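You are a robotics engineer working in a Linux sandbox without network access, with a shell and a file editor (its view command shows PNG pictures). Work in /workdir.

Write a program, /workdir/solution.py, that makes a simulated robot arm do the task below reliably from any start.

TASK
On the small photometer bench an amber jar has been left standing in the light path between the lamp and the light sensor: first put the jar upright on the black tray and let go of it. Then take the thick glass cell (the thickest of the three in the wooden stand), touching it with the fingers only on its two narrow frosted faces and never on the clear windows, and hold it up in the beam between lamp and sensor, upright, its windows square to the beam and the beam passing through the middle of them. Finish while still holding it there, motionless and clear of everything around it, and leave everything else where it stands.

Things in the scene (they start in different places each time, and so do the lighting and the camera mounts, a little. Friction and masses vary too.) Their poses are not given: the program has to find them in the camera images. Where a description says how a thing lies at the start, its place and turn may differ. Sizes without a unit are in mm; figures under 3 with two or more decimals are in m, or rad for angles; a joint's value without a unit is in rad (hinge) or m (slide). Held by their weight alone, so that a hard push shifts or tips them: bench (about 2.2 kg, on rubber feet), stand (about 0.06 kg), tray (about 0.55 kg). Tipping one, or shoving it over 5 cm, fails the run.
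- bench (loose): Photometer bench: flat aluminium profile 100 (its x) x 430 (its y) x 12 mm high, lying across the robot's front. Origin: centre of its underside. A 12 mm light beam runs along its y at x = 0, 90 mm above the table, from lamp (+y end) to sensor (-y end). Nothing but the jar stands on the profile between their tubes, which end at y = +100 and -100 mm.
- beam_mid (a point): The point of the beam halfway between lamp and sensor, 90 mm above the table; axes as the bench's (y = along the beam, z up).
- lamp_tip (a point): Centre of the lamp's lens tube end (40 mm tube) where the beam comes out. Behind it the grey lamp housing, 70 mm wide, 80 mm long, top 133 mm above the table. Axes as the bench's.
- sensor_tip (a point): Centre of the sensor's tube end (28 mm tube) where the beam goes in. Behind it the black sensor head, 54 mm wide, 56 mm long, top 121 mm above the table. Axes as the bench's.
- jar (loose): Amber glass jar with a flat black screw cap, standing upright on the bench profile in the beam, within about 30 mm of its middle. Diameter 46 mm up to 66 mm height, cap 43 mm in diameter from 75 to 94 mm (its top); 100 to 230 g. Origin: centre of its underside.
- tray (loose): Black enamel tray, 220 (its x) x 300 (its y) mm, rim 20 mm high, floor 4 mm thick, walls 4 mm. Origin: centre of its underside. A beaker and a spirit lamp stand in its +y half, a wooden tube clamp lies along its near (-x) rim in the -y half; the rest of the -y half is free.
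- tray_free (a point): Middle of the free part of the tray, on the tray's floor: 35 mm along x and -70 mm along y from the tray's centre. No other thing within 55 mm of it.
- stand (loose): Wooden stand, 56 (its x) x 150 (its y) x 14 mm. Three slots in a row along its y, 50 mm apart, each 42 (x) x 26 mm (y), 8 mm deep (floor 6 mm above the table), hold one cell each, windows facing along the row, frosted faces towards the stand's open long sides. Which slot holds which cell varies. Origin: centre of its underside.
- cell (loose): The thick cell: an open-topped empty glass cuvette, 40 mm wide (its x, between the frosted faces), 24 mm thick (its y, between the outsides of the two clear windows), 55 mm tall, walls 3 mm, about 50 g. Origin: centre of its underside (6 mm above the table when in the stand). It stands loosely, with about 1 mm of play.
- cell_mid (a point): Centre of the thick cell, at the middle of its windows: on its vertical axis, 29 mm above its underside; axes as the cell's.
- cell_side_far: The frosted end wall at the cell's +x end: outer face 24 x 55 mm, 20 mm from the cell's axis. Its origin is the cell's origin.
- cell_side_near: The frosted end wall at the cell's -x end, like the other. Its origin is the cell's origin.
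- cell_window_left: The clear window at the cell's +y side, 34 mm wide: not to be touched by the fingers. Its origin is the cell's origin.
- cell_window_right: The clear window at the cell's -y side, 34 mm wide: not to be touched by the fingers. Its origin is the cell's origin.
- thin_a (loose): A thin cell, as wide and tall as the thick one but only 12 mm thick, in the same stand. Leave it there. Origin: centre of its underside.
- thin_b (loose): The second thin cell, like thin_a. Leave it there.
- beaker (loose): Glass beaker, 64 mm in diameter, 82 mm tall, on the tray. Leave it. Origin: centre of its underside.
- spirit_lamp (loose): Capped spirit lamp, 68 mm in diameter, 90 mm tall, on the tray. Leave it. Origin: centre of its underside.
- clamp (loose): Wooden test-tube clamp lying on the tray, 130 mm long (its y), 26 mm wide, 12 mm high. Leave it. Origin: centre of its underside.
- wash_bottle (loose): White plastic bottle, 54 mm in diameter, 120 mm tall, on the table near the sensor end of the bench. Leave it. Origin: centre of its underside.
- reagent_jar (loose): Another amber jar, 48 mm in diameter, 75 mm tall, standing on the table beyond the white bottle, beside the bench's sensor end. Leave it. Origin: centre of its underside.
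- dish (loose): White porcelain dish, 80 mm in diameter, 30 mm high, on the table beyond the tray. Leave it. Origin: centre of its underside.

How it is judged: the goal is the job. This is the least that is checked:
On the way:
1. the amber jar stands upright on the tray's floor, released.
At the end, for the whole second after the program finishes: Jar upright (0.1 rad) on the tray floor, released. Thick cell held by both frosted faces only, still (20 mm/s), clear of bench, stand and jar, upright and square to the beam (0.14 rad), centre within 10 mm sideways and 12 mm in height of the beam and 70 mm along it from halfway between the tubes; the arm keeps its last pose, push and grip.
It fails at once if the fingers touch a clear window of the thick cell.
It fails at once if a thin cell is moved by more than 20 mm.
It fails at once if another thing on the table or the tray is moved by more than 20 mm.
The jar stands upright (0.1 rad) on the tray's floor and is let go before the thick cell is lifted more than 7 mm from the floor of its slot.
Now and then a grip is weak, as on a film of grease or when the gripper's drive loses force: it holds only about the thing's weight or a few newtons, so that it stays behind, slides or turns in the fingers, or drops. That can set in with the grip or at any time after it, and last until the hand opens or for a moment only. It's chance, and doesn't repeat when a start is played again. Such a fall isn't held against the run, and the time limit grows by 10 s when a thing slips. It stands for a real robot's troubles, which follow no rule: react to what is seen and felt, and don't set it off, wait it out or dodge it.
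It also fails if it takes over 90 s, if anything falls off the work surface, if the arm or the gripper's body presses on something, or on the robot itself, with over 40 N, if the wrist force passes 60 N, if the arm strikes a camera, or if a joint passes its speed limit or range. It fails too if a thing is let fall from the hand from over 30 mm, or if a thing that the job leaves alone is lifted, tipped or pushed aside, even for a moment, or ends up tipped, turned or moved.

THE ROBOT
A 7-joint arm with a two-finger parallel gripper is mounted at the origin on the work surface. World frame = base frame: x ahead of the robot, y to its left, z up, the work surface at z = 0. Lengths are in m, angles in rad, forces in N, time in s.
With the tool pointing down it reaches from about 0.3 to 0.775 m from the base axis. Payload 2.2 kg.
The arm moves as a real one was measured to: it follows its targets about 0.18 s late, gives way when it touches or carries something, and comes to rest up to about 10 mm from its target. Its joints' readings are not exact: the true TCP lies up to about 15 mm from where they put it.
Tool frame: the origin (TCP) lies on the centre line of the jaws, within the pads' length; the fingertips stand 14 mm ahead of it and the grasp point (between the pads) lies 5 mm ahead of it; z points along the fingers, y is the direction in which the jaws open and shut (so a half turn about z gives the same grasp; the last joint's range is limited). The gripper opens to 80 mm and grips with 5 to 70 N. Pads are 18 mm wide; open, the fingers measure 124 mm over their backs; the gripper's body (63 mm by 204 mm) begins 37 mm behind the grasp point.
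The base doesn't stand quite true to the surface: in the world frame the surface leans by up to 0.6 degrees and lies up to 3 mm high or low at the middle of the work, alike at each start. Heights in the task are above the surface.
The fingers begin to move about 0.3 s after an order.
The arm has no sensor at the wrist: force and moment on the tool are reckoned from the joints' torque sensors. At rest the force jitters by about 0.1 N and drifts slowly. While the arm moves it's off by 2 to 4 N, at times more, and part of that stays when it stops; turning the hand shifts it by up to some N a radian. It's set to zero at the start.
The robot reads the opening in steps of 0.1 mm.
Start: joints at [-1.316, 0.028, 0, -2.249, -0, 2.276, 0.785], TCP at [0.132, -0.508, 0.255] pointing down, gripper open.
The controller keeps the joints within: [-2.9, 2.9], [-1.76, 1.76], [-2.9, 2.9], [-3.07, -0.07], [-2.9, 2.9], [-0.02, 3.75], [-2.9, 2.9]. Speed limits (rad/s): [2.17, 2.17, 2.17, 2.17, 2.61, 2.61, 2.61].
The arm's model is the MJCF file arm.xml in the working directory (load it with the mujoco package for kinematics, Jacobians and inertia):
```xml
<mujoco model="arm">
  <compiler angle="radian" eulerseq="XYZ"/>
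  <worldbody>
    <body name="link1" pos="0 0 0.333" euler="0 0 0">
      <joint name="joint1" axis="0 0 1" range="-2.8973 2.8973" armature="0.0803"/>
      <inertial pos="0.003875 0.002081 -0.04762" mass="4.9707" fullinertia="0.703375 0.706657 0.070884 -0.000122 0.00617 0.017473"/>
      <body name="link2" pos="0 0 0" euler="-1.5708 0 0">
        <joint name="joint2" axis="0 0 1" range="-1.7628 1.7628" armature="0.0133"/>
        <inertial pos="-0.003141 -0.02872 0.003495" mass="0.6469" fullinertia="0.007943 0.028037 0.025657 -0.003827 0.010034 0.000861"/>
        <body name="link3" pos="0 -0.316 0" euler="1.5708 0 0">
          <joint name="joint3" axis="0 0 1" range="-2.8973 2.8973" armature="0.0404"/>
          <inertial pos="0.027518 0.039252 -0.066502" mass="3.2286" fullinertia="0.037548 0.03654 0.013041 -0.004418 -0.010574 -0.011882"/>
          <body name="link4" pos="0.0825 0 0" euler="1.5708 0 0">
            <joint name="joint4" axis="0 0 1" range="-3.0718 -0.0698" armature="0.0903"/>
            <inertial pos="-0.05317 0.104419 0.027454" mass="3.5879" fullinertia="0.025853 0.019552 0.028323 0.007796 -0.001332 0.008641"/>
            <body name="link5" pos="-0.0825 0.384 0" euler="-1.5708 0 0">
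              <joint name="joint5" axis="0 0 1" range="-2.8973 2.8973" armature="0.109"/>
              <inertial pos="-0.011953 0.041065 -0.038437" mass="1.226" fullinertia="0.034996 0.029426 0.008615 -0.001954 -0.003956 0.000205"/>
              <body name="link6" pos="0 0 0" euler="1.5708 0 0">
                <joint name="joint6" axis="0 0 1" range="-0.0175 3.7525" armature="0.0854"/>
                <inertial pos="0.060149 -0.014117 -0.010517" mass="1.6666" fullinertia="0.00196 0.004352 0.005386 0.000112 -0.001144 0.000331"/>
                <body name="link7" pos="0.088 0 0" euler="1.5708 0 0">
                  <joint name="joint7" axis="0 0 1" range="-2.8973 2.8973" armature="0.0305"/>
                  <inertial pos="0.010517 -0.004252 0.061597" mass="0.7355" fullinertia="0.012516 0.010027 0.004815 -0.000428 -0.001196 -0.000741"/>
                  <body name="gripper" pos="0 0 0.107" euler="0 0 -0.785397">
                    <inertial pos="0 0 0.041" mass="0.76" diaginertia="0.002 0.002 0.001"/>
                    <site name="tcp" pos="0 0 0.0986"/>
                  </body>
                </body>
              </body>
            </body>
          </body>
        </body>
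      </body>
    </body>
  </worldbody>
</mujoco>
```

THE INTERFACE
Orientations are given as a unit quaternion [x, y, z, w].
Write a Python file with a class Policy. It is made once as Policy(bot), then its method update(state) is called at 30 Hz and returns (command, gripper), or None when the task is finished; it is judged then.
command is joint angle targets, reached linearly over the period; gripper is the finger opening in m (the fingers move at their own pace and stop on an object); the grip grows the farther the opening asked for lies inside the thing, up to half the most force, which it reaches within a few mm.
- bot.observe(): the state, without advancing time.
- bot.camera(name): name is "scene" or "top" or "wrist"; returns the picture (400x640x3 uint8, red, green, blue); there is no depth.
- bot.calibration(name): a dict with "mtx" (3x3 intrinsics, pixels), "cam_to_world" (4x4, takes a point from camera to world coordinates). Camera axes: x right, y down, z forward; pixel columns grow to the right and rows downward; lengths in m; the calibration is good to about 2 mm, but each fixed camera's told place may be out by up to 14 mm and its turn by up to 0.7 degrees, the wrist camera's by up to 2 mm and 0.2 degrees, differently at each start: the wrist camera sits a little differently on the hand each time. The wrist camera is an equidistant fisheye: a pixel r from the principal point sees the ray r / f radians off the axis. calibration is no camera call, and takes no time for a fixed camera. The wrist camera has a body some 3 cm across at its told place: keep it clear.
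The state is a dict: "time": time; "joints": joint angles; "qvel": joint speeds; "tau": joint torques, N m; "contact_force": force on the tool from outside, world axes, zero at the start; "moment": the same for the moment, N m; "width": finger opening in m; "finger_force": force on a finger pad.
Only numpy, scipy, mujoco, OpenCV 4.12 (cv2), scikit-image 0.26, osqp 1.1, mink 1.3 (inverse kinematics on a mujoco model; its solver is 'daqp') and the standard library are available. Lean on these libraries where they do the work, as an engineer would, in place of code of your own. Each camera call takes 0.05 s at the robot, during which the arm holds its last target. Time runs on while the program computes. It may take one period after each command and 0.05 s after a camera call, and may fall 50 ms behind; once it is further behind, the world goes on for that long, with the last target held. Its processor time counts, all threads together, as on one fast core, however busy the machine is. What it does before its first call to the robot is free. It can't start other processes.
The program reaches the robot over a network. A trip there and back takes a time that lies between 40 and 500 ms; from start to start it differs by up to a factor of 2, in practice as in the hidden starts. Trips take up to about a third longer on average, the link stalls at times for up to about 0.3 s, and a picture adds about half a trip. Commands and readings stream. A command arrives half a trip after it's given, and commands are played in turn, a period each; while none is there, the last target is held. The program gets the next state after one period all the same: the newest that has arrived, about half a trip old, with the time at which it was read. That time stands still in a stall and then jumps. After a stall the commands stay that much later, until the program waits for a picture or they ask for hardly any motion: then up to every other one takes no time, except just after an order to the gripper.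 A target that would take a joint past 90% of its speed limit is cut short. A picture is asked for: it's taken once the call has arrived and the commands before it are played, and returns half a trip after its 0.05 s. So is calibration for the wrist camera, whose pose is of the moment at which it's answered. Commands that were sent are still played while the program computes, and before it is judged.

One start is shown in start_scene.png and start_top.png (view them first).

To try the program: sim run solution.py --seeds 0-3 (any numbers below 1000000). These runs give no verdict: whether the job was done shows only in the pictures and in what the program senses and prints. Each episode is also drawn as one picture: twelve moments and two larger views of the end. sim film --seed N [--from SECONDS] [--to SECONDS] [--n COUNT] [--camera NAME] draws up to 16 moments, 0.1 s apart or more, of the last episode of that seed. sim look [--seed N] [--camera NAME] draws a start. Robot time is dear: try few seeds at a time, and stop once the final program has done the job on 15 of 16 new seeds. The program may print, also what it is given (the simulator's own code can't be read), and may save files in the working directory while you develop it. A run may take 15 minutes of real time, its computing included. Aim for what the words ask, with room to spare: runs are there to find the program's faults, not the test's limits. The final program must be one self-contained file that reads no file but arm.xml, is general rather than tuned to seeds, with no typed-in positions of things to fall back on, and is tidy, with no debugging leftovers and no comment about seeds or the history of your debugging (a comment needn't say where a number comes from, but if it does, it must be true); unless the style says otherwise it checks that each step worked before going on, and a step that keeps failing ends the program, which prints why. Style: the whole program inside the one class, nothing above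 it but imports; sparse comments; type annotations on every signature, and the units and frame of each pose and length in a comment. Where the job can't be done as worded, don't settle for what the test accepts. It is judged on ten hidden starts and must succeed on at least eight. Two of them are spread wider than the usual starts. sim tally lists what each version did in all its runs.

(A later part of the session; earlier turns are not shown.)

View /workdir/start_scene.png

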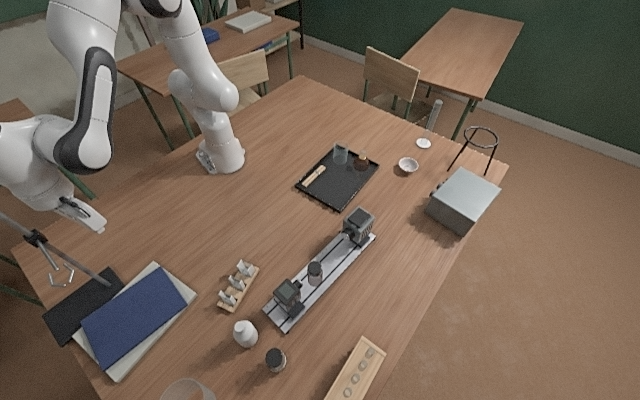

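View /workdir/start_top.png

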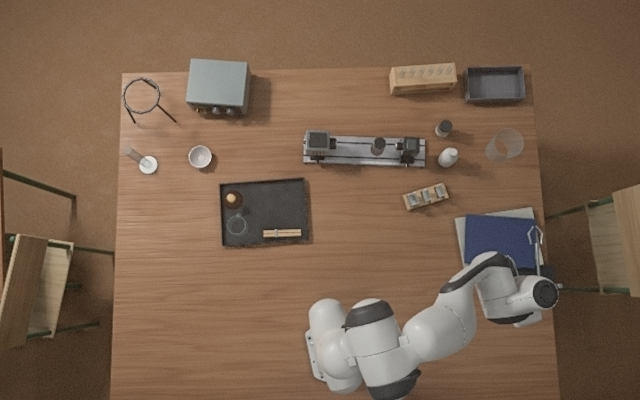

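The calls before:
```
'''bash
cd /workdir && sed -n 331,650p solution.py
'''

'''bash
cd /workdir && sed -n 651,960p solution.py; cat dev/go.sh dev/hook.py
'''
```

```text
        first, *rest = [np.r_[place[:2], self.table_level(place) + height] for place in route]
        path = [self.pose(first - here[:3, 3]) @ here] + [self.pose(place - goal[:3, 3]) @ goal for place in rest]
        path.append(self.raised(path[-1], thing.carry - height))
        return (yield from self.move([pose @ np.linalg.inv(self.grip) for pose in path], self.CARRY))

    def choose_route(self, thing: SimpleNamespace, here: np.ndarray, goal: np.ndarray) -> np.ndarray | None:
        """World waypoints of the best low way between two poses, which passes over nothing that a fall could upset."""
        openings = [[here[:3, 3]]]
        if self.footing(here[:3, 3], 0)[0] == "slot":
            openings = []
            for side in (-0.068, 0.068):  # out of the row sideways, and on past its end if need be; stand's frame
                out, past = self.apply(self.stand, np.array([(side, self.SLOTS[self.slot][1], 0), (side, 0.115, 0)]))
                hand = self.pose((*(out - here[:3, 3])[:2], 0)) @ self.tool()
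                if self.hand_room(hand) > 0.02:
                    openings += [[out], [out, past]]
        best, least_cost = None, np.inf
        for opening in openings:
            start, end = self.apply(np.linalg.inv(self.bench), np.array([opening[-1], goal[:3, 3]]))  # bench frame
            tails = [[end]]
            for lane in (-0.10, -0.13, -0.17):
                entry, leave = (lane, *start[1:]), (lane, *end[1:])
                tails += [[entry, end], [leave, end], [entry, leave, end]]
            for tail in tails:
                route = np.r_[opening, self.apply(self.bench, np.array(tail))]
                route[:, 2] = self.bench[2, 3] + 0.03
                points = np.linspace(route[:-1], route[1:], 25)
                *tall, stand = self.obstacles()
                room = self.clearance(points, tall)
                if (room.min() < min(0.07, room[0, 0] - 0.002, room[-1, -1] - 0.002)
                        or self.clearance(points, [stand]).min() < (0.03 if thing is self.cell else 0.045)
                        or np.linalg.norm(points[..., :2], axis=-1).min() < 0.29):
                    continue
                # Close to tall things a fallen thing could upset them, or lie out of the hand's reach.
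                cost = np.linalg.norm(np.diff(route, axis=0), axis=1) @ (1 + 2 * (room < 0.12).mean(0))
                if cost < least_cost:
                    best, least_cost = route, cost
        return best

    def set_down(self, thing: SimpleNamespace, spot: np.ndarray) -> Generator:
        """Lowers the held thing onto `spot`; returns False if it slips first."""
        touch = spot @ np.linalg.inv(self.grip)
        above = self.raised(touch, min(0.015, self.tool()[2, 3] - touch[2, 3]))
        # The surface stops the soft arm, unless the grip is so weak that the thing slides up instead.
        for path, speed in (([above, self.raised(touch, -0.005)], 2 * self.SLOW), ([self.raised(touch, -0.010)], self.SLOW)):
            if not (yield from self.move(path, speed)):
                return False
            yield from self.come_to_rest()
            if self.tool()[2, 3] - path[-1][2, 3] > 0.003:
                break
        thing.pose = self.standing(self.tool() @ self.grip, spot[2, 3])
        return True

    def let_go(self, thing: SimpleNamespace) -> Generator:
        self.payload, self.least_width, self.least_force = 0.0, -np.inf, -np.inf
        self.command = self.drive(self.joints, np.zeros(7), np.zeros(7))
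        yield from self.work_fingers(thing.width + 0.026)

    # Recovery

    def accept_any_grip(self, thing: SimpleNamespace) -> None:
        """From here on only the thing's loss counts as a slip."""
        self.least_width, self.least_force = thing.squeeze + 0.002, 0.02

    def give_way(self, thing: SimpleNamespace) -> Generator:
        """Gives up a poor grip: stands the thing on the nearest flat place if it is still between the fingers."""
        print(f"The grip on the {thing.name} is not good at {self.state['time']:.1f} s.")
        self.accept_any_grip(thing)
        view = yield from self.wrist_view()
        if not self.slipping():
            self.still_held(thing, view)
            self.grip = np.linalg.solve(view.tool, thing.pose)
            place = thing.pose[:3, 3]
            name, level = self.footing(place, 0)
            if place[2] - level < 0.004:
                thing.pose = self.standing(thing.pose, level)
                return
            if name == "slot" and place[2] - level < 0.02 and not self.edge_grip:
                spot, path = self.raised(thing.pose, level - place[2]), []
            else:
                spot = self.landing(thing)
                height = max(place[2], self.table_level(place) + 0.03)
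                path = [self.raised(pose, height - pose[2, 3]) @ np.linalg.inv(self.grip) for pose in (thing.pose, spot)]
            if (not path or (yield from self.move(path, 2 * self.SLOW))) and (yield from self.set_down(thing, spot)):
                return
            yield from self.come_to_rest()
        thing.pose = self.fallen_pose()

    def fallen_pose(self) -> np.ndarray:
        """Where to look for a lost thing: between where it was last felt and where the hand has stopped."""
        place = (self.last_held + self.tool() @ self.grip)[:3, 3] / 2
        return self.standing(self.pose(place - self.last_held[:3, 3]) @ self.last_held, self.footing(place, 0)[1])

    def landing(self, thing: SimpleNamespace) -> np.ndarray:
        """The nearest pose in which the thing stands firmly, with room for the hand."""
        steps = np.arange(-0.15, 0.151, 0.01)
        for shift in sorted(product(steps, steps, [0]), key=np.linalg.norm):
            level = self.free_level(thing, thing.pose[:3, 3] + shift)
            if level is not None:
                spot = self.standing(self.pose(shift) @ thing.pose, level)
                hands = (spot @ np.linalg.inv(self.grip), self.hand_over(spot, thing.grasp))
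                if min(self.hand_room(hand) for hand in hands) > 0.008:
                    return spot
        raise RuntimeError(f"nowhere to put the {thing.name} down")

    def free_level(self, thing: SimpleNamespace, place: np.ndarray) -> float | None:
        """World z of the surface under a world point, if it is flat and free for the thing."""
        name, level = self.footing(place, thing.width / 2 + 0.008)
        if name == "tray":  # the clamp lies along the tray's -x rim
            flat = self.apply(np.linalg.inv(self.tray), place)[0] > 0
        else:
            flat = name in ("table", "bench")
        return level if flat and self.clearance(np.array([[*place[:2], level]]), self.obstacles())[0] > 0.055 else None

    def see_standing(self, thing: SimpleNamespace) -> Generator:
        """Backs off and finds the thing near where it left the fingers; stands it up if it has toppled."""
        for _ in range(2):
            support = 0.0
            if np.linalg.norm((thing.pose - self.tool())[:2, 3]) < 0.02:
                yield from self.fly(self.hand_over(thing.pose @ self.pose((0, -0.015, 0)), thing.height + 0.05))
                support, pose = self.locate((yield from self.wrist_view()), thing, thing.pose, thing.spread, span=0.008)
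            if support < 0.58:
                yield from self.fly(self.hand_over(self.pose(thing.pose[:3, 3], (0, 0, self.yaw(self.bench))), 0.24))
                support, pose = self.look_around(thing, (yield from self.wrist_view()))
                if support < 0.48:
                    raise RuntimeError(f"the {thing.name} is nowhere near where it left the fingers")
            thing.pose = pose
            if pose[2, 2] > 0.9:
                return
            yield from self.stand_up(thing)
        raise RuntimeError(f"the {thing.name} does not stay standing")

    def look_around(self, thing: SimpleNamespace, view: SimpleNamespace) -> tuple[float, np.ndarray]:
        """Support and pose of the thing wherever it stands or lies; lying, its y axis points up."""
        # the lying thing in an upright frame under its middle
        laid = self.pose((0, 0, thing.depth / 2), (np.pi / 2, 0, 0)) @ self.pose((0, 0, -thing.height / 2))
        half_turn = np.arange(-np.pi / 2, np.pi / 2, np.pi / 12)
        found = []
        for rest, spread, turns in ((np.eye(4), thing.spread, half_turn if thing is self.cell else [0]),
                                    (laid, self.LYING, half_turn if thing is self.cell else np.r_[half_turn, half_turn + np.pi])):
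            bulk = [(self.apply(rest, corners), colour) for corners, colour in thing.bulk]
            for pose in self.candidates(view, bulk, thing.pose, (0.13, 0.13), 0.005, turns)[:3]:
                pose[2, 3] = self.footing(pose[:3, 3], 0)[1]
                pose = self.search(view, bulk, pose, (0.008, 0.008), 0.002, (-0.13, 0, 0.13) if len(turns) > 1 else [0])
                pose = self.fit(view, thing.bulk, pose @ rest, spread)
                if self.footing(pose[:3, 3], 0)[0] != "stand":
                    found.append(self.locate(view, thing, pose, spread, span=0.002))
        if not found:
            return 0.0, thing.pose
        support, pose = found[int(np.argmax([support for support, _ in found]))]
        if pose[2, 2] > 0.9:
            return support, self.standing(pose)
        ends = self.project(view, self.apply(pose, np.array([[(0, 0, 0.0015), (0, 0, thing.height)]])))
        floor, mouth = self.sample(view.log[..., 2], ends)[0]
        if thing is self.cell and mouth > floor:  # the cell's floor is the brighter end
            pose = pose @ self.pose((0, 0, thing.height), (0, np.pi, 0))
        return support, pose

    def stand_up(self, thing: SimpleNamespace) -> Generator:
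        """Grips the lying thing with a slanted hand and stands it on a free place."""
        print(f"The {thing.name} has toppled.")
        hold, over_thing, spot, over_spot = self.plan_stand_up(thing)
        yield from self.swing(over_thing)
        yield from self.move([self.raised(thing.pose @ hold, 0.045)], self.FAST)
        held = yield from self.pick(thing, hold, 0.045, self.LYING)
        if held:
            self.accept_any_grip(thing)
            held = ((yield from self.move([self.aloft(self.tool())], 1.5 * self.FAST)) and (yield from self.swing(over_spot))
                    and (yield from self.move([self.raised(spot, 0.03) @ np.linalg.inv(self.grip)], self.FAST))
                    and (yield from self.set_down(thing, spot)))
        if not held:
            yield from self.come_to_rest()
            thing.pose = self.fallen_pose()
        yield from self.let_go(thing)
        yield from self.move([self.aloft(self.tool())], 1.5 * self.FAST)
        upright = self.joints_for(self.hand_over(thing.pose, thing.height + 0.05))
        if upright is None:
            raise RuntimeError(f"the {thing.name} is out of the arm's reach")
        yield from self.swing(upright)

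    def plan_stand_up(self, thing: SimpleNamespace) -> tuple[np.ndarray, ...]:
        """The tool in the thing's frame, the joints above the thing, its standing pose and the joints above that."""
        places = [self.apply(self.bench, np.array([x, y, 0])) for x in (-0.14, -0.2, 0) for y in np.linspace(-0.15, 0.15, 5)]
        places = [places[i] for i in np.argsort(np.linalg.norm(places - thing.pose[:3, 3], axis=1))]
        if thing is self.jar:
            places.insert(0, self.apply(self.tray, np.array(self.TRAY_FREE)))
        levels = [self.free_level(thing, place) for place in places]
        spots = [self.standing(self.pose(place), level) @ self.pose(turn=(0, 0, turn))
                 for place, level in zip(places, levels) if level is not None for turn in np.arange(0.2, 6.2, np.pi / 6)]
        lift = self.pose((0, max(0, 0.016 - thing.depth / 2), 0))  # keeps the fingertips off the surface
        for slant, flip in product((0.8, 1.0, 1.2, 1.4, 1.57), (0, np.pi)):
            hold = lift @ self.hand_over(np.eye(4), thing.lying_grasp, (-slant, 0)) @ self.pose(turn=(0, 0, flip))
            over_thing = self.joints_for(thing.pose @ hold)
            for spot in spots if over_thing is not None else []:
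                over_spot = self.joints_for(spot @ hold)
                if over_spot is not None and self.hand_room(self.hand_over(spot, thing.grasp)) > 0.008:
                    return hold, over_thing, spot, over_spot
        raise RuntimeError(f"the hand cannot get at the toppled {thing.name}")

    def joints_for(self, tool: np.ndarray) -> np.ndarray | None:
        """Joints at swinging height above a tool pose, if the arm can go down to it without touching anything."""
        hand = self.apply(tool, self.hand_points)
        jaws = self.hand_points[:, 0] ** 2 + self.hand_points[:, 2] ** 2 < 0.035 ** 2
        table = self.table_level(tool[:3, 3])
        obstacles = self.obstacles() + [(self.bench, ((0, 0, 0.006), self.BENCH)), (self.tray, ((0, 0, 0.01), self.TRAY))]
        if (self.clearance(hand[~jaws], obstacles).min() < 0.005 or hand[~jaws, 2].min() < table + 0.008
                or self.clearance(hand[jaws], self.obstacles()).min() < 0.003):
            return None
        bearing = np.arctan2(tool[1, 3], tool[0, 3])
        twist = (bearing - np.arctan2(tool[1, 1], tool[0, 1]) + 0.75 * np.pi) % (2 * np.pi) - np.pi
        joints, track = np.array([bearing, 0.2, 0, -2.0, 0, 2.2, np.clip(twist, -2.8, 2.8)]), []
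        for rise in np.linspace(self.SWING - tool[2, 3], 0, 4):
            joints, miss = self.solve(self.raised(tool, rise), joints, 6 if track else 15)
            if miss > 0.001 or abs(joints - self.arm.jnt_range.T).min() < 0.05:
                return None
            track.append(joints)
        links = np.array([self.solver.data.body(name).xpos for name in ("link4", "link6", "link7", "gripper")])
        arm = np.linspace(links[:-1], links[1:], 5).reshape(-1, 3)
        clear = min(self.clearance(arm, obstacles).min(), arm[:, 2].min() - table) > 0.07
        return track[0] if clear and np.hypot(*links[1:, :2].T).min() > 0.24 else None

    # The bench, the tray and the stand

    def footing(self, place: np.ndarray, radius: float) -> tuple[str, float]:
        """What lies under a disc of `radius` (m) about a world point, and that surface's world z."""
        slot = self.stand @ self.pose(self.SLOTS[self.slot])
        for name, pose, size, floor in (("slot", slot, (0.012, 0.018), 0), ("stand", self.stand, self.STAND, self.STAND[2]),
                                        ("bench", self.bench, self.BENCH, self.BENCH[2]),
                                        ("tray", self.tray, self.TRAY, self.TRAY_FREE[2])):
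            local = self.apply(np.linalg.inv(pose), place)
            outside = (abs(local[:2]) - np.array(size[:2]) / 2).max()
            if outside <= radius:
                return name if outside <= -radius else "edge", self.apply(pose, np.r_[local[:2], floor])[2]
        return "table", self.table_level(place)

    def standing(self, pose: np.ndarray, level: float | None = None) -> np.ndarray:
        """The pose stood upright on the table, whose slope the tray shows best, at world z `level` if given."""
        turn = (self.yaw(pose) - self.yaw(self.tray) + np.pi / 2) % np.pi - np.pi / 2  # a half turn changes nothing
        upright = self.tray @ self.pose(turn=(0, 0, turn))
        upright[:3, 3] = *pose[:2, 3], pose[2, 3] if level is None else level
        return upright

    def hand_room(self, tool: np.ndarray) -> float:
        """Distance (m) from the hand at a tool pose to the nearest tall thing other than the cells."""
        return float(self.clearance(self.apply(tool, self.hand_points), self.obstacles()[:-1]).min())

    def obstacles(self) -> list:
        """(pose, box) of everything that a held thing or the hand could meet, the stand last."""
        return [(self.bench, box) for box in self.BENCH_FITTINGS] + self.put_away + [
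            (self.bottle, self.BOTTLE), (self.tray, self.TRAY_GLASSWARE), (self.stand, self.STAND_WITH_CELLS)]

    def clearance(self, points: np.ndarray, obstacles: list) -> np.ndarray:
        """Distance (m) from each world point to the nearest obstacle, negative inside one."""
        gaps = np.array([abs(self.apply(np.linalg.inv(pose), points) - centre) - np.array(size) / 2
                         for pose, (centre, size) in obstacles])
        return (np.linalg.norm(np.maximum(gaps, 0), axis=-1) + np.minimum(gaps.max(-1), 0)).min(0)

    def raised(self, pose: np.ndarray, rise: float) -> np.ndarray:
        """The pose moved up by `rise` (m), square to the table."""
        return self.pose(self.tray[:3, 2] * rise) @ pose

    def aloft(self, tool: np.ndarray) -> np.ndarray:
        return self.raised(tool, self.SWING - tool[2, 3])

    def table_level(self, place: np.ndarray) -> float:
        """World z of the table near a world point, from the furniture that stands on it."""
        known = np.array([pose[:3, 3] for pose in (self.bench, self.tray, self.stand)])
        away = place[:2] - known[:, :2]
        return float(np.average(known[:, 2] + away @ self.tray[2, :2], weights=(np.linalg.norm(away, axis=1) + 0.01) ** -3))

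    def hand_over(self, pose: np.ndarray, height: float, tilt: Sequence[float] = (0, 0)) -> np.ndarray:
        """Tool pose with the grasp point `height` (m) up a thing's z axis, jaws along its x, tilted about its x and y."""
        return (pose @ self.pose((0, 0, height), (0, tilt[1], 0)) @ self.pose(turn=(tilt[0], 0, 0))
                @ self.pose((0, 0, self.GRASP_POINT), np.array([1, 1, 0]) * np.pi / np.sqrt(2)))

    # Geometry

    @staticmethod
    def pose(place: Sequence[float] = (0, 0, 0), turn: Sequence[float] = (0, 0, 0)) -> np.ndarray:
        """Transform from a place (m) and a rotation vector (rad), in the frame it is applied in."""
        matrix = np.eye(4)
        matrix[:3, :3] = Rotation.from_rotvec(turn).as_matrix()
        matrix[:3, 3] = place
        return matrix

    @staticmethod
    def apply(pose: np.ndarray, points: np.ndarray) -> np.ndarray:
        return points @ pose[:3, :3].T + pose[:3, 3]

    @staticmethod
    def yaw(pose: np.ndarray) -> float:
        return float(np.arctan2(pose[1, 0], pose[0, 0]))

    @staticmethod
    def lattice(centre: Sequence[float], size: Sequence[float], count: int = 2) -> np.ndarray:
        """Points filling a box, m in the box's frame; by default its corners."""
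        return np.array(list(product(np.linspace(-0.5, 0.5, count), repeat=3))) * size + centre

    @staticmethod
    def cylinder(radius: float, bottom: float, top: float) -> np.ndarray:
        """Points on both rims, m in the thing's frame."""
        angles = np.linspace(0, 2 * np.pi, 32, endpoint=False)
        return np.array([(radius * np.cos(a), radius * np.sin(a), z) for z in (bottom, top) for a in angles])

    def slab(self, size: Sequence[float], colour: Sequence[float]) -> list:
        return [(self.lattice((0, 0, size[2] / 2), size), colour)]

    def frosted_walls(self, thickness: float, place: Sequence[float]) -> list:
        """Model of a cell that stands at `place` (m, in the model's frame)."""
        width, _, height = self.CELL
        return [(self.lattice((side * (width - self.WALL) / 2, 0, height / 2), (self.WALL, thickness, height)) + place,
                 self.WHITE) for side in (-1, 1)]

    def wall_edges(self) -> list:
        """Model of the thick cell's brightest faces: the tops and the +y ends of its frosted walls."""
        width, thickness, height = self.CELL
        return [(self.lattice((side * (width - self.WALL) / 2, *centre), (self.WALL, *size)), self.WHITE)
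                for centre, size in (((thickness / 2, height / 2), (0, height)), ((0, height), (thickness, 0)))
                for side in (-1, 1)]

    def stand_model(self, thick_slot: int | None = None) -> list:
```

```text
        cells = [self.frosted_walls(self.CELL[1] if i == thick_slot else self.THIN, place)
                 for i, place in enumerate(self.SLOTS)]
        return sum(cells, self.slab(self.STAND, self.WOOD))

    # Vision

    def top_view(self) -> SimpleNamespace:
        image, calibration = self.bot.camera("top"), self.bot.calibration("top")
        return SimpleNamespace(log=np.log(image.astype(np.float32) + 8), fisheye=False,
                               lens=np.array(calibration["mtx"]), pose=np.array(calibration["cam_to_world"]))

    def wrist_view(self) -> Generator:
        image = yield from self.come_to_rest(with_picture=True)
        return SimpleNamespace(log=np.log(image.astype(np.float32) + 8), fisheye=True, lens=self.lens,
                               pose=self.tool() @ self.mount, tool=self.tool(), width=self.state["width"])

    def project(self, view: SimpleNamespace, points: np.ndarray) -> np.ndarray:
        """Pixels of world points."""
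        rays = (points - view.pose[:3, 3]) @ view.pose[:3, :3]
        if view.fisheye:
            radius = np.hypot(rays[..., 0], rays[..., 1]) + 1e-12
            scale = np.arctan2(radius, rays[..., 2]) / radius
        else:
            scale = 1 / rays[..., 2]
        return rays[..., :2] * (scale * view.lens[0, 0])[..., None] + view.lens[:2, 2]

    @staticmethod
    def sample(image: np.ndarray, pixels: np.ndarray) -> np.ndarray:
        return cv2.remap(image, pixels.astype(np.float32), None, cv2.INTER_LINEAR, borderMode=cv2.BORDER_REPLICATE)

    def find_layout(self, view: SimpleNamespace) -> dict[str, np.ndarray]:
        """Rough poses from the top camera: footprints that stand out against the reddish table."""
        step = 0.005  # m per cell of a map that covers the arm's reach, world frame
        x, y = np.meshgrid(np.arange(0.08, 0.88, step), np.arange(-0.72, 0.72, step))
        free = np.hypot(x, y) < 0.8
        found = {}
        for name, size, height, widest_turn in (("bench", self.BENCH, 0.012, 0.6), ("tray", self.TRAY, 0.012, 0.5),
                                                ("stand", self.STAND, 0.012, 1.2), ("bottle", self.BOTTLE[1], 0.07, 0)):
            plan = self.sample(view.log, self.project(view, np.dstack([x, y, np.full_like(x, height)])))
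            plan = cv2.GaussianBlur(plan, (0, 0), 0.6)
            redness, light = plan[..., 0] - plan[..., 1], plan[..., 1] - np.median(plan[..., 1])
            pale = np.clip(2 - 2 * redness / np.median(redness), 0, 1)
            inside = pale if name in ("bench", "tray") else pale * np.clip((light + 0.2) / 0.3, 0, 1)
            half = int(np.hypot(*size[:2]) / 2 / step) + 5
            grid = np.dstack(np.meshgrid(*[np.arange(-half, half + 1) * step] * 2))
            best = (0.0,)
            for turn in np.linspace(-widest_turn, widest_turn, int(widest_turn / 0.025) + 1):
                outside = (abs(grid @ self.pose(turn=(0, 0, turn))[:2, :2]) - np.array(size[:2]) / 2).max(-1)
                core, ring = outside < 0, (outside > 0.003) & (outside < 0.016)
                score = cv2.filter2D(inside, -1, core / core.sum()) - cv2.filter2D(pale, -1, ring / ring.sum())
                peak = np.argmax(score * free)
                best = max(best, (score.flat[peak], x.flat[peak], y.flat[peak], turn))
            if best[0] < 0.3:
                raise RuntimeError(f"the top camera does not show the {name}")
            found[name] = self.pose((best[1], best[2], 0), (0, 0, best[3]))
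            local = (np.dstack([x, y]) - best[1:3]) @ found[name][:2, :2]
            free &= (abs(local) > np.array(size[:2]) / 2 + 0.02).any(-1)
            if name == "stand":
                free &= (y < 0) & (x > best[1] - 0.2)
        return found

    def centre_camera(self, view: SimpleNamespace) -> None:
        """Shifts the camera's mount sideways until the closed pads show on the tool's centre line."""
        across, along = np.arange(-0.016, 0.0161, 0.0001), np.linspace(0.0, 0.010, 11)  # m, tool y and z
        pad_sides = np.array([[(0.009, y, z) for y in across] for z in along])
        profile = self.sample(view.log, self.project(view, self.apply(view.tool, pad_sides))).mean((0, 2))
        slope = gaussian_filter1d(profile, 3, order=1)
        middle = len(across) // 2
        left, right = across[np.argmin(slope[:middle])], across[middle + np.argmax(slope[middle:])]
        if abs(right - left - 0.019) < 0.002 and abs(left + right) < 0.008:
            self.mount[1, 3] -= (left + right) / 2
            view.pose = view.tool @ self.mount

    def in_sight(self, view: SimpleNamespace, points: np.ndarray) -> np.ndarray:
        """Which world points are in the wrist picture and not behind the hand or a finger."""
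        pixels = self.project(view, points)
        seen = ((pixels > 6) & (pixels < np.array(view.log.shape[1::-1]) - 6)).all(-1)
        eye = self.mount[:3, 3]
        rays = self.apply(np.linalg.inv(view.tool), points) - eye + 1e-9
        # boxes in the tool frame
        fingers = [((0, side * (view.width / 2 + 0.015), -0.012), (0.022, 0.031, 0.056)) for side in (-1, 1)]
        for centre, size in [((0, 0, -0.072), (0.040, 0.3, 0.080))] + fingers:
            hits = np.sort([(centre + side * np.array(size) / 2 - eye) / rays for side in (-1, 1)], axis=0)
            seen &= hits[0].max(-1) > np.minimum(hits[1].min(-1), 1)
        return seen

    def outline(self, view: SimpleNamespace, model: list, pose: np.ndarray) -> tuple[np.ndarray, ...]:
        """Visible silhouette: points (m, thing's frame), inward normals in the picture, colours."""
        eye = np.linalg.solve(pose, view.pose)[:3, 3]  # thing's frame
        rows = np.zeros((0, 9))
        for corners, colour in model:
            rays = self.apply(pose, corners) - view.pose[:3, 3]
            flat = (rays[:, :2] / np.maximum(-rays[:, 2:], 1e-3)).astype(np.float32)
            hull = corners[cv2.convexHull(flat, returnPoints=False).ravel()]
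            edges = np.roll(hull, -1, axis=0) - hull
            rows = rows[((rows[:, :3] - eye) @ np.cross(hull - eye, edges).T > 0).any(1)]
            lengths = np.linalg.norm(edges, axis=1)
            counts = np.clip(lengths / 0.002, 1, 60).astype(int)
            which = np.repeat(np.arange(len(hull)), counts)
            share = np.concatenate([(np.arange(count) + 0.5) / count for count in counts])
            rows = np.r_[rows, np.c_[hull[which] + edges[which] * share[:, None], edges[which] / lengths[which, None],
                                     np.tile(colour, (len(which), 1))]]
        points, tangents, colours = np.hsplit(rows, 3)
        world = self.apply(pose, points)
        ahead = self.project(view, self.apply(pose, points + 1e-4 * tangents)) - self.project(view, world)
        length = np.linalg.norm(ahead, axis=1)
        keep = self.in_sight(view, world) & (length > 0.03)
        return points[keep], ahead[keep, ::-1] * (1, -1) / length[keep, None], colours[keep]

    def contrast(self, view: SimpleNamespace, pixels: np.ndarray, normals: np.ndarray, colours: np.ndarray,
                 gap: float) -> np.ndarray:
        """Step in colour from `gap` pixels outside an outline to as far inside it."""
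        step = self.sample(view.log, pixels + gap * normals) - self.sample(view.log, pixels - gap * normals)
        return np.einsum("kni,ni->kn", step, colours)

    def support(self, view: SimpleNamespace, model: list, pose: np.ndarray) -> float:
        """How well the picture bears out the model's outline, from -1 to 1."""
        points, normals, colours = self.outline(view, model, pose)
        if len(points) < 10:
            return 0.0
        pixels = self.project(view, self.apply(pose, points))[None]
        return float(np.tanh(self.contrast(view, pixels, normals, colours, 1.5) / 0.12).mean())

    def candidates(self, view: SimpleNamespace, model: list, guess: np.ndarray, span: Sequence[float], step: float,
                   turns: Sequence[float] = (0,), lifts: Sequence[float] = (0,)) -> list[np.ndarray]:
        """For each turn about z its best pose on a grid, best first; span, step, lifts in m in the frame of `guess`."""
        axes = [np.arange(-int(half / step), int(half / step) + 1) * step for half in span]
        shifts = np.array(list(product(*axes, lifts))) @ guess[:3, :3].T
        poses, scores = [guess], [-np.inf]
        for turn in turns:
            pose = guess @ self.pose(turn=(0, 0, turn))
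            points, normals, colours = self.outline(view, model, pose)
            if len(points) < 10:
                continue
            some = slice(None, None, len(points) // (100 if len(turns) < 12 else 50) + 1)
            world = self.apply(pose, points[some])
            gap = max(1.5, step * view.lens[0, 0] / np.linalg.norm(world.mean(0) - view.pose[:3, 3]))
            steps = self.contrast(view, self.project(view, world + shifts[:, None]), normals[some], colours[some], gap)
            score = np.tanh(steps / 0.2).mean(1)
            poses.append(self.pose(shifts[score.argmax()]) @ pose)
            scores.append(score.max())
        return [poses[i] for i in np.argsort(scores)[::-1]][:max(1, len(poses) - 1)]

    def search(self, view: SimpleNamespace, model: list, guess: np.ndarray, span: Sequence[float], step: float,
               turns: Sequence[float] = (0,), lifts: Sequence[float] = (0,)) -> np.ndarray:
        return self.candidates(view, model, guess, span, step, turns, lifts)[0]

    def fit(self, view: SimpleNamespace, model: list, guess: np.ndarray, spread: Sequence[float],
            reaches: Sequence[int] = (6, 4, 2)) -> np.ndarray:
        """Pulls the outline onto the nearest edges; spread is the guess's doubt in its own frame (m, rad)."""

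        def moved(change: np.ndarray) -> np.ndarray:
            return guess @ self.pose(*np.split(change * spread, 2))

        def misfit(change: np.ndarray) -> np.ndarray:
            error = ((self.project(view, self.apply(moved(change), points)) - edges) * normals).sum(1)
            return np.r_[weights * np.arctan(error / softness) * softness, change]

        change = np.zeros(6)
        for reach in reaches:
            points, normals, colours = self.outline(view, model, moved(change))
            if len(points) < 10:
                break
            pixels = self.project(view, self.apply(moved(change), points))
            offsets = np.arange(-reach, reach + 0.1, 0.25)
            steps = self.contrast(view, pixels + offsets[:, None, None] * normals, normals, colours, 0.8)
            pick = (steps * np.exp(-0.5 * (offsets[:, None] / reach) ** 2)).argmax(0)
            edges = pixels + offsets[pick, None] * normals
            weights = 0.5 * np.clip(steps[pick, np.arange(len(pick))] / 0.12, 0, 1) * (abs(offsets[pick]) < reach)
            softness = reach / 2
            change = least_squares(misfit, change, max_nfev=6).x
        return moved(change)

    def locate(self, view: SimpleNamespace, thing: SimpleNamespace, guess: np.ndarray, spread: Sequence[float],
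               span: float = 0.0, lifts: Sequence[float] = (0,)) -> tuple[float, np.ndarray]:
        """Support and pose by whichever of the thing's models suits the light; span and lifts as in `search`."""
        best = (-np.inf, guess)
        for model, trust in thing.models:
            pose = self.search(view, model, guess, (span, span), 0.001, lifts=lifts)
            pose = self.fit(view, model, pose, spread, (4, 3, 2))
            support = trust * self.support(view, model, pose)
            if support > best[0]:
                best = (support, pose)
            if support > 0.62:
                break
        return best

    # Motion

    def tool(self, joints: np.ndarray | None = None) -> np.ndarray:
        """Tool pose; by default as last measured at rest, or as planned since."""
        self.data.qpos[:] = self.joints if joints is None else joints
        mujoco.mj_kinematics(self.arm, self.data)
        site = self.data.site("tcp")
        return self.pose(site.xpos, Rotation.from_matrix(site.xmat.reshape(3, 3)).as_rotvec())

    def drive(self, joints: np.ndarray, speed: np.ndarray, acceleration: np.ndarray) -> np.ndarray:
        """Joint targets, led by as much as the soft arm would trail through friction, damping and load."""
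        self.data.qpos[:] = joints
        mujoco.mj_forward(self.arm, self.data)
        jacobian, inertial = np.zeros((6, 7)), np.zeros(7)
        mujoco.mj_jacBody(self.arm, self.data, jacobian[:3], jacobian[3:], self.arm.body("gripper").id)
        mujoco.mj_mulM(self.arm, self.data, inertial, acceleration)
        torque = (inertial + (self.JOINT_DAMPING + jacobian.T @ self.FLANGE_DAMPING @ jacobian) @ speed
                  + self.FRICTION * np.clip(speed / 0.002, -1, 1) + self.TORQUE_BIAS + jacobian[2] * self.payload)
        return joints + np.linalg.solve(self.JOINT_STIFFNESS + jacobian.T @ self.FLANGE_STIFFNESS @ jacobian, torque)

    def solve(self, goal: np.ndarray, joints: np.ndarray, steps: int) -> tuple[np.ndarray, float]:
        """Joints near the given ones for a tool pose, and what they miss it by (m and rad)."""
        self.solver.update(joints)
        self.reach_task.set_target(mink.SE3.from_matrix(goal))
        for _ in range(steps):
            step = mink.solve_ik(self.solver, [self.reach_task, self.elbow_task], 1, "daqp", 1e-4, limits=self.limits)
            self.solver.integrate_inplace(step / max(1, abs(step).max() / 0.3), 1)
        return self.solver.q, float(np.linalg.norm(self.reach_task.compute_error(self.solver)))

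    def move(self, path: Sequence[np.ndarray], speed: float) -> Generator:
        """Takes the tool along straight legs through poses at `speed` (m/s); returns False on a slip."""
        poses = np.array([self.tool(), *path])
        places, turns = poses[:, :3, 3], Rotation.from_matrix(poses[:, :3, :3])
        legs = np.diff(places, axis=0)
        durations = np.max([np.linalg.norm(legs, axis=1) / speed, abs(legs[:, 2]) / max(self.SLOW, speed / 2),
                            (turns[1:] * turns[:-1].inv()).magnitude() / min(1.4, 8 * speed),
                            np.full(len(legs), 0.1)], axis=0)
        knots = np.r_[0, np.cumsum(durations)]
        times = np.linspace(0, knots[-1], int(knots[-1] * self.RATE) + 2)[1:]
        track = [self.joints]
        for time, turn in zip(times, Slerp(knots, turns)(times).as_rotvec()):
            joints, miss = self.solve(self.pose([np.interp(time, knots, axis) for axis in places.T], turn), track[-1], 2)
            track.append(joints)
        if miss > 0.003:
            raise RuntimeError("a place is out of the arm's reach")
        return (yield from self.follow(np.array(track), 3 if speed < self.CARRY else 4))

    def swing(self, joints: np.ndarray) -> Generator:
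        """Goes to other joints on the straight way in joint space; returns False on a slip."""
        seconds = max(0.3, (abs(joints - self.joints) / (0.7, 0.7, 0.7, 0.8, 1.4, 1.4, 1.6)).max())
        return (yield from self.follow(np.linspace(self.joints, joints, int(seconds * self.RATE)), 5))

    def follow(self, track: np.ndarray, blur: int) -> Generator:
        """Plays joint angles, one a period, smoothed over `blur` periods; stops and returns False on a slip."""
        periods = np.r_[0, np.cumsum(np.maximum(1, abs(np.diff(track, axis=0)).max(1) * self.RATE / self.JOINT_SPEED))]
        times = np.arange(-3 * blur, periods[-1] + 3 * blur + 1)
        track = np.transpose([np.interp(times, periods, joint) for joint in track.T])
        track = gaussian_filter1d(track, blur, axis=0, mode="nearest", truncate=3)
        speeds = np.gradient(track, axis=0) * self.RATE
        for joints, speed, acceleration in zip(track, speeds, np.gradient(speeds, axis=0) * self.RATE):
            if self.slipping():
                break
            self.joints, self.command = joints, self.drive(joints, speed, acceleration)
            yield
        self.command = self.drive(self.joints, np.zeros(7), np.zeros(7))
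        yield from self.wait(0.1)
        return not self.slipping()

    def fly(self, goal: np.ndarray) -> Generator:
        """Moves the empty hand to a tool pose, above everything on the way."""
        start = self.tool()
        if np.linalg.norm((goal - start)[:2, 3]) < 0.03:
            path = [self.pose((0, 0, max(0, goal[2, 3] - start[2, 3]))) @ start]
        else:
            path = [self.pose((0, 0, max(0, self.CRUISE - pose[2, 3]))) @ pose for pose in (start, goal)]
        yield from self.move([*path, goal], self.FAST)

    def wait(self, seconds: float) -> Generator:
        for _ in range(round(seconds * self.RATE)):
            yield

    def come_to_rest(self, with_picture: bool = False) -> Generator:
        """Waits until all commands are played and the arm is still; returns a wrist picture if asked."""
        for _ in range(10):
            # Both calls are answered only after the commands sent before them.
            answer = self.bot.camera("wrist") if with_picture else self.bot.calibration("wrist")
            self.state = self.bot.observe()
            if np.abs(self.state["qvel"]).max() < 0.015:
                planned, self.joints = self.tool(), np.array(self.state["joints"])
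                if np.linalg.norm((self.tool() - planned)[:3, 3]) > 0.05:
                    raise RuntimeError("something is in the arm's way")
                return answer
            yield from self.wait(0.1)
        raise RuntimeError("the arm does not come to rest")

    def work_fingers(self, opening: float) -> Generator:
        """Moves the fingers to `opening` (m), or onto whatever is between them."""
        closing, self.opening = opening < self.opening, opening
        widths, deadline = [], self.state["time"] + 2.5
        while self.state["time"] < deadline:
            yield
            widths.append(self.state["width"])
            if abs(widths[-1] - opening) < 0.001:
                return
            if closing and self.state["finger_force"] > 15 and np.ptp(widths[-5:]) < 0.0003:
                return
        if not closing:
            raise RuntimeError("the hand does not open")
cd /workdir; cat solution.py dev/hook.py $2 > dev/logged.py; sim run dev/logged.py --seeds $1

import pickle as _pk, time as _tm
np.set_printoptions(precision=4,suppress=True,linewidth=170)
_Base=Policy
def _s(T): return np.r_[T[:3,3]*1000,Rotation.from_matrix(T[:3,:3]).as_euler('xyz')*1000].round(1)
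class Policy(_Base):
    def __init__(s,bot):
        s.L=[];s.V=[];s.T=[];s.tag=None; super().__init__(bot)
    def note(s,*a): s.T.append(f"{s.state['time']:5.1f} "+' '.join(str(x) for x in a))
    def update(s,st):
        try:
            r=super().update(st)
        except Exception:
            import traceback; traceback.print_exc(); s.T.append(traceback.format_exc()); r=None
        s.L.append((st,s.joints.copy(),s.command.copy(),s.opening))
        if r is not None and 'inject' in globals(): r=inject(s,st,r)
        if r is None:
            V=[dict(v.__dict__,log=np.round(np.exp(v.log)-8).astype('u1')) for v in s.V]
            _pk.dump(dict(L=s.L,V=V,T=s.T,mount=s.mount,top=s.top),open(f'/workdir/data/run_{s.tag}_{int(_tm.time())%100000}.pk','wb')); print('saved',s.tag)
        return r
    def top_view(s):
        v=super().top_view(); s.top=v; return v
    def find_layout(s,v):
        r=super().find_layout(v); s.tag='%03d_%03d'%(r['stand'][0,3]*1000,-r['stand'][1,3]*1000); s.note({k:_s(x)[[0,1,5]] for k,x in r.items()}); return r
    def come_to_rest(s,with_picture=False):
        p=s.tool(); r=yield from super().come_to_rest(with_picture); e=np.linalg.solve(p,s.tool())
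        s.note('rest err(tool)',_s(e),'F',s.state['contact_force'].round(1),'w',round(s.state['width']*1000,1),round(s.state['finger_force'],1)); return r
    def wrist_view(s):
        v=yield from super().wrist_view(); v.items=[]; v.time=s.state['time']; s.V.append(v); s.note('--- view',len(s.V)-1); return v
    def support(s,v,m,p):
        r=super().support(v,m,p)
        if not s.quiet: v.items.append((m,p)); s.note('   support',len(m),round(r,3),_s(p))
        return r
    quiet=False
    def locate(s,v,t,*a,**k):
        s.quiet=True; r=super().locate(v,t,*a,**k); s.quiet=False; v.items.append((t.models[0][0],r[1])); s.note('   locate',t.name,round(r[0],3),_s(r[1])); return r
    def still_held(s,t,v):
        r=super().still_held(t,v); s.note('   in hand',r,_s(np.linalg.solve(v.tool@s.grip,t.pose))); return r
    def choose_tilt(s,t):
        r=super().choose_tilt(t); s.note('lean',t.name,np.array(r)); np.any(r) and print('tilt',t.name,np.array(r)); return r
    def hold_in_beam(s):
        r=yield from super().hold_in_beam(); e=_s(np.linalg.solve(s.beam_pose(),s.cell.pose)); s.note('BEAM',r,e); print('beam error mm/mrad',e); return r
```

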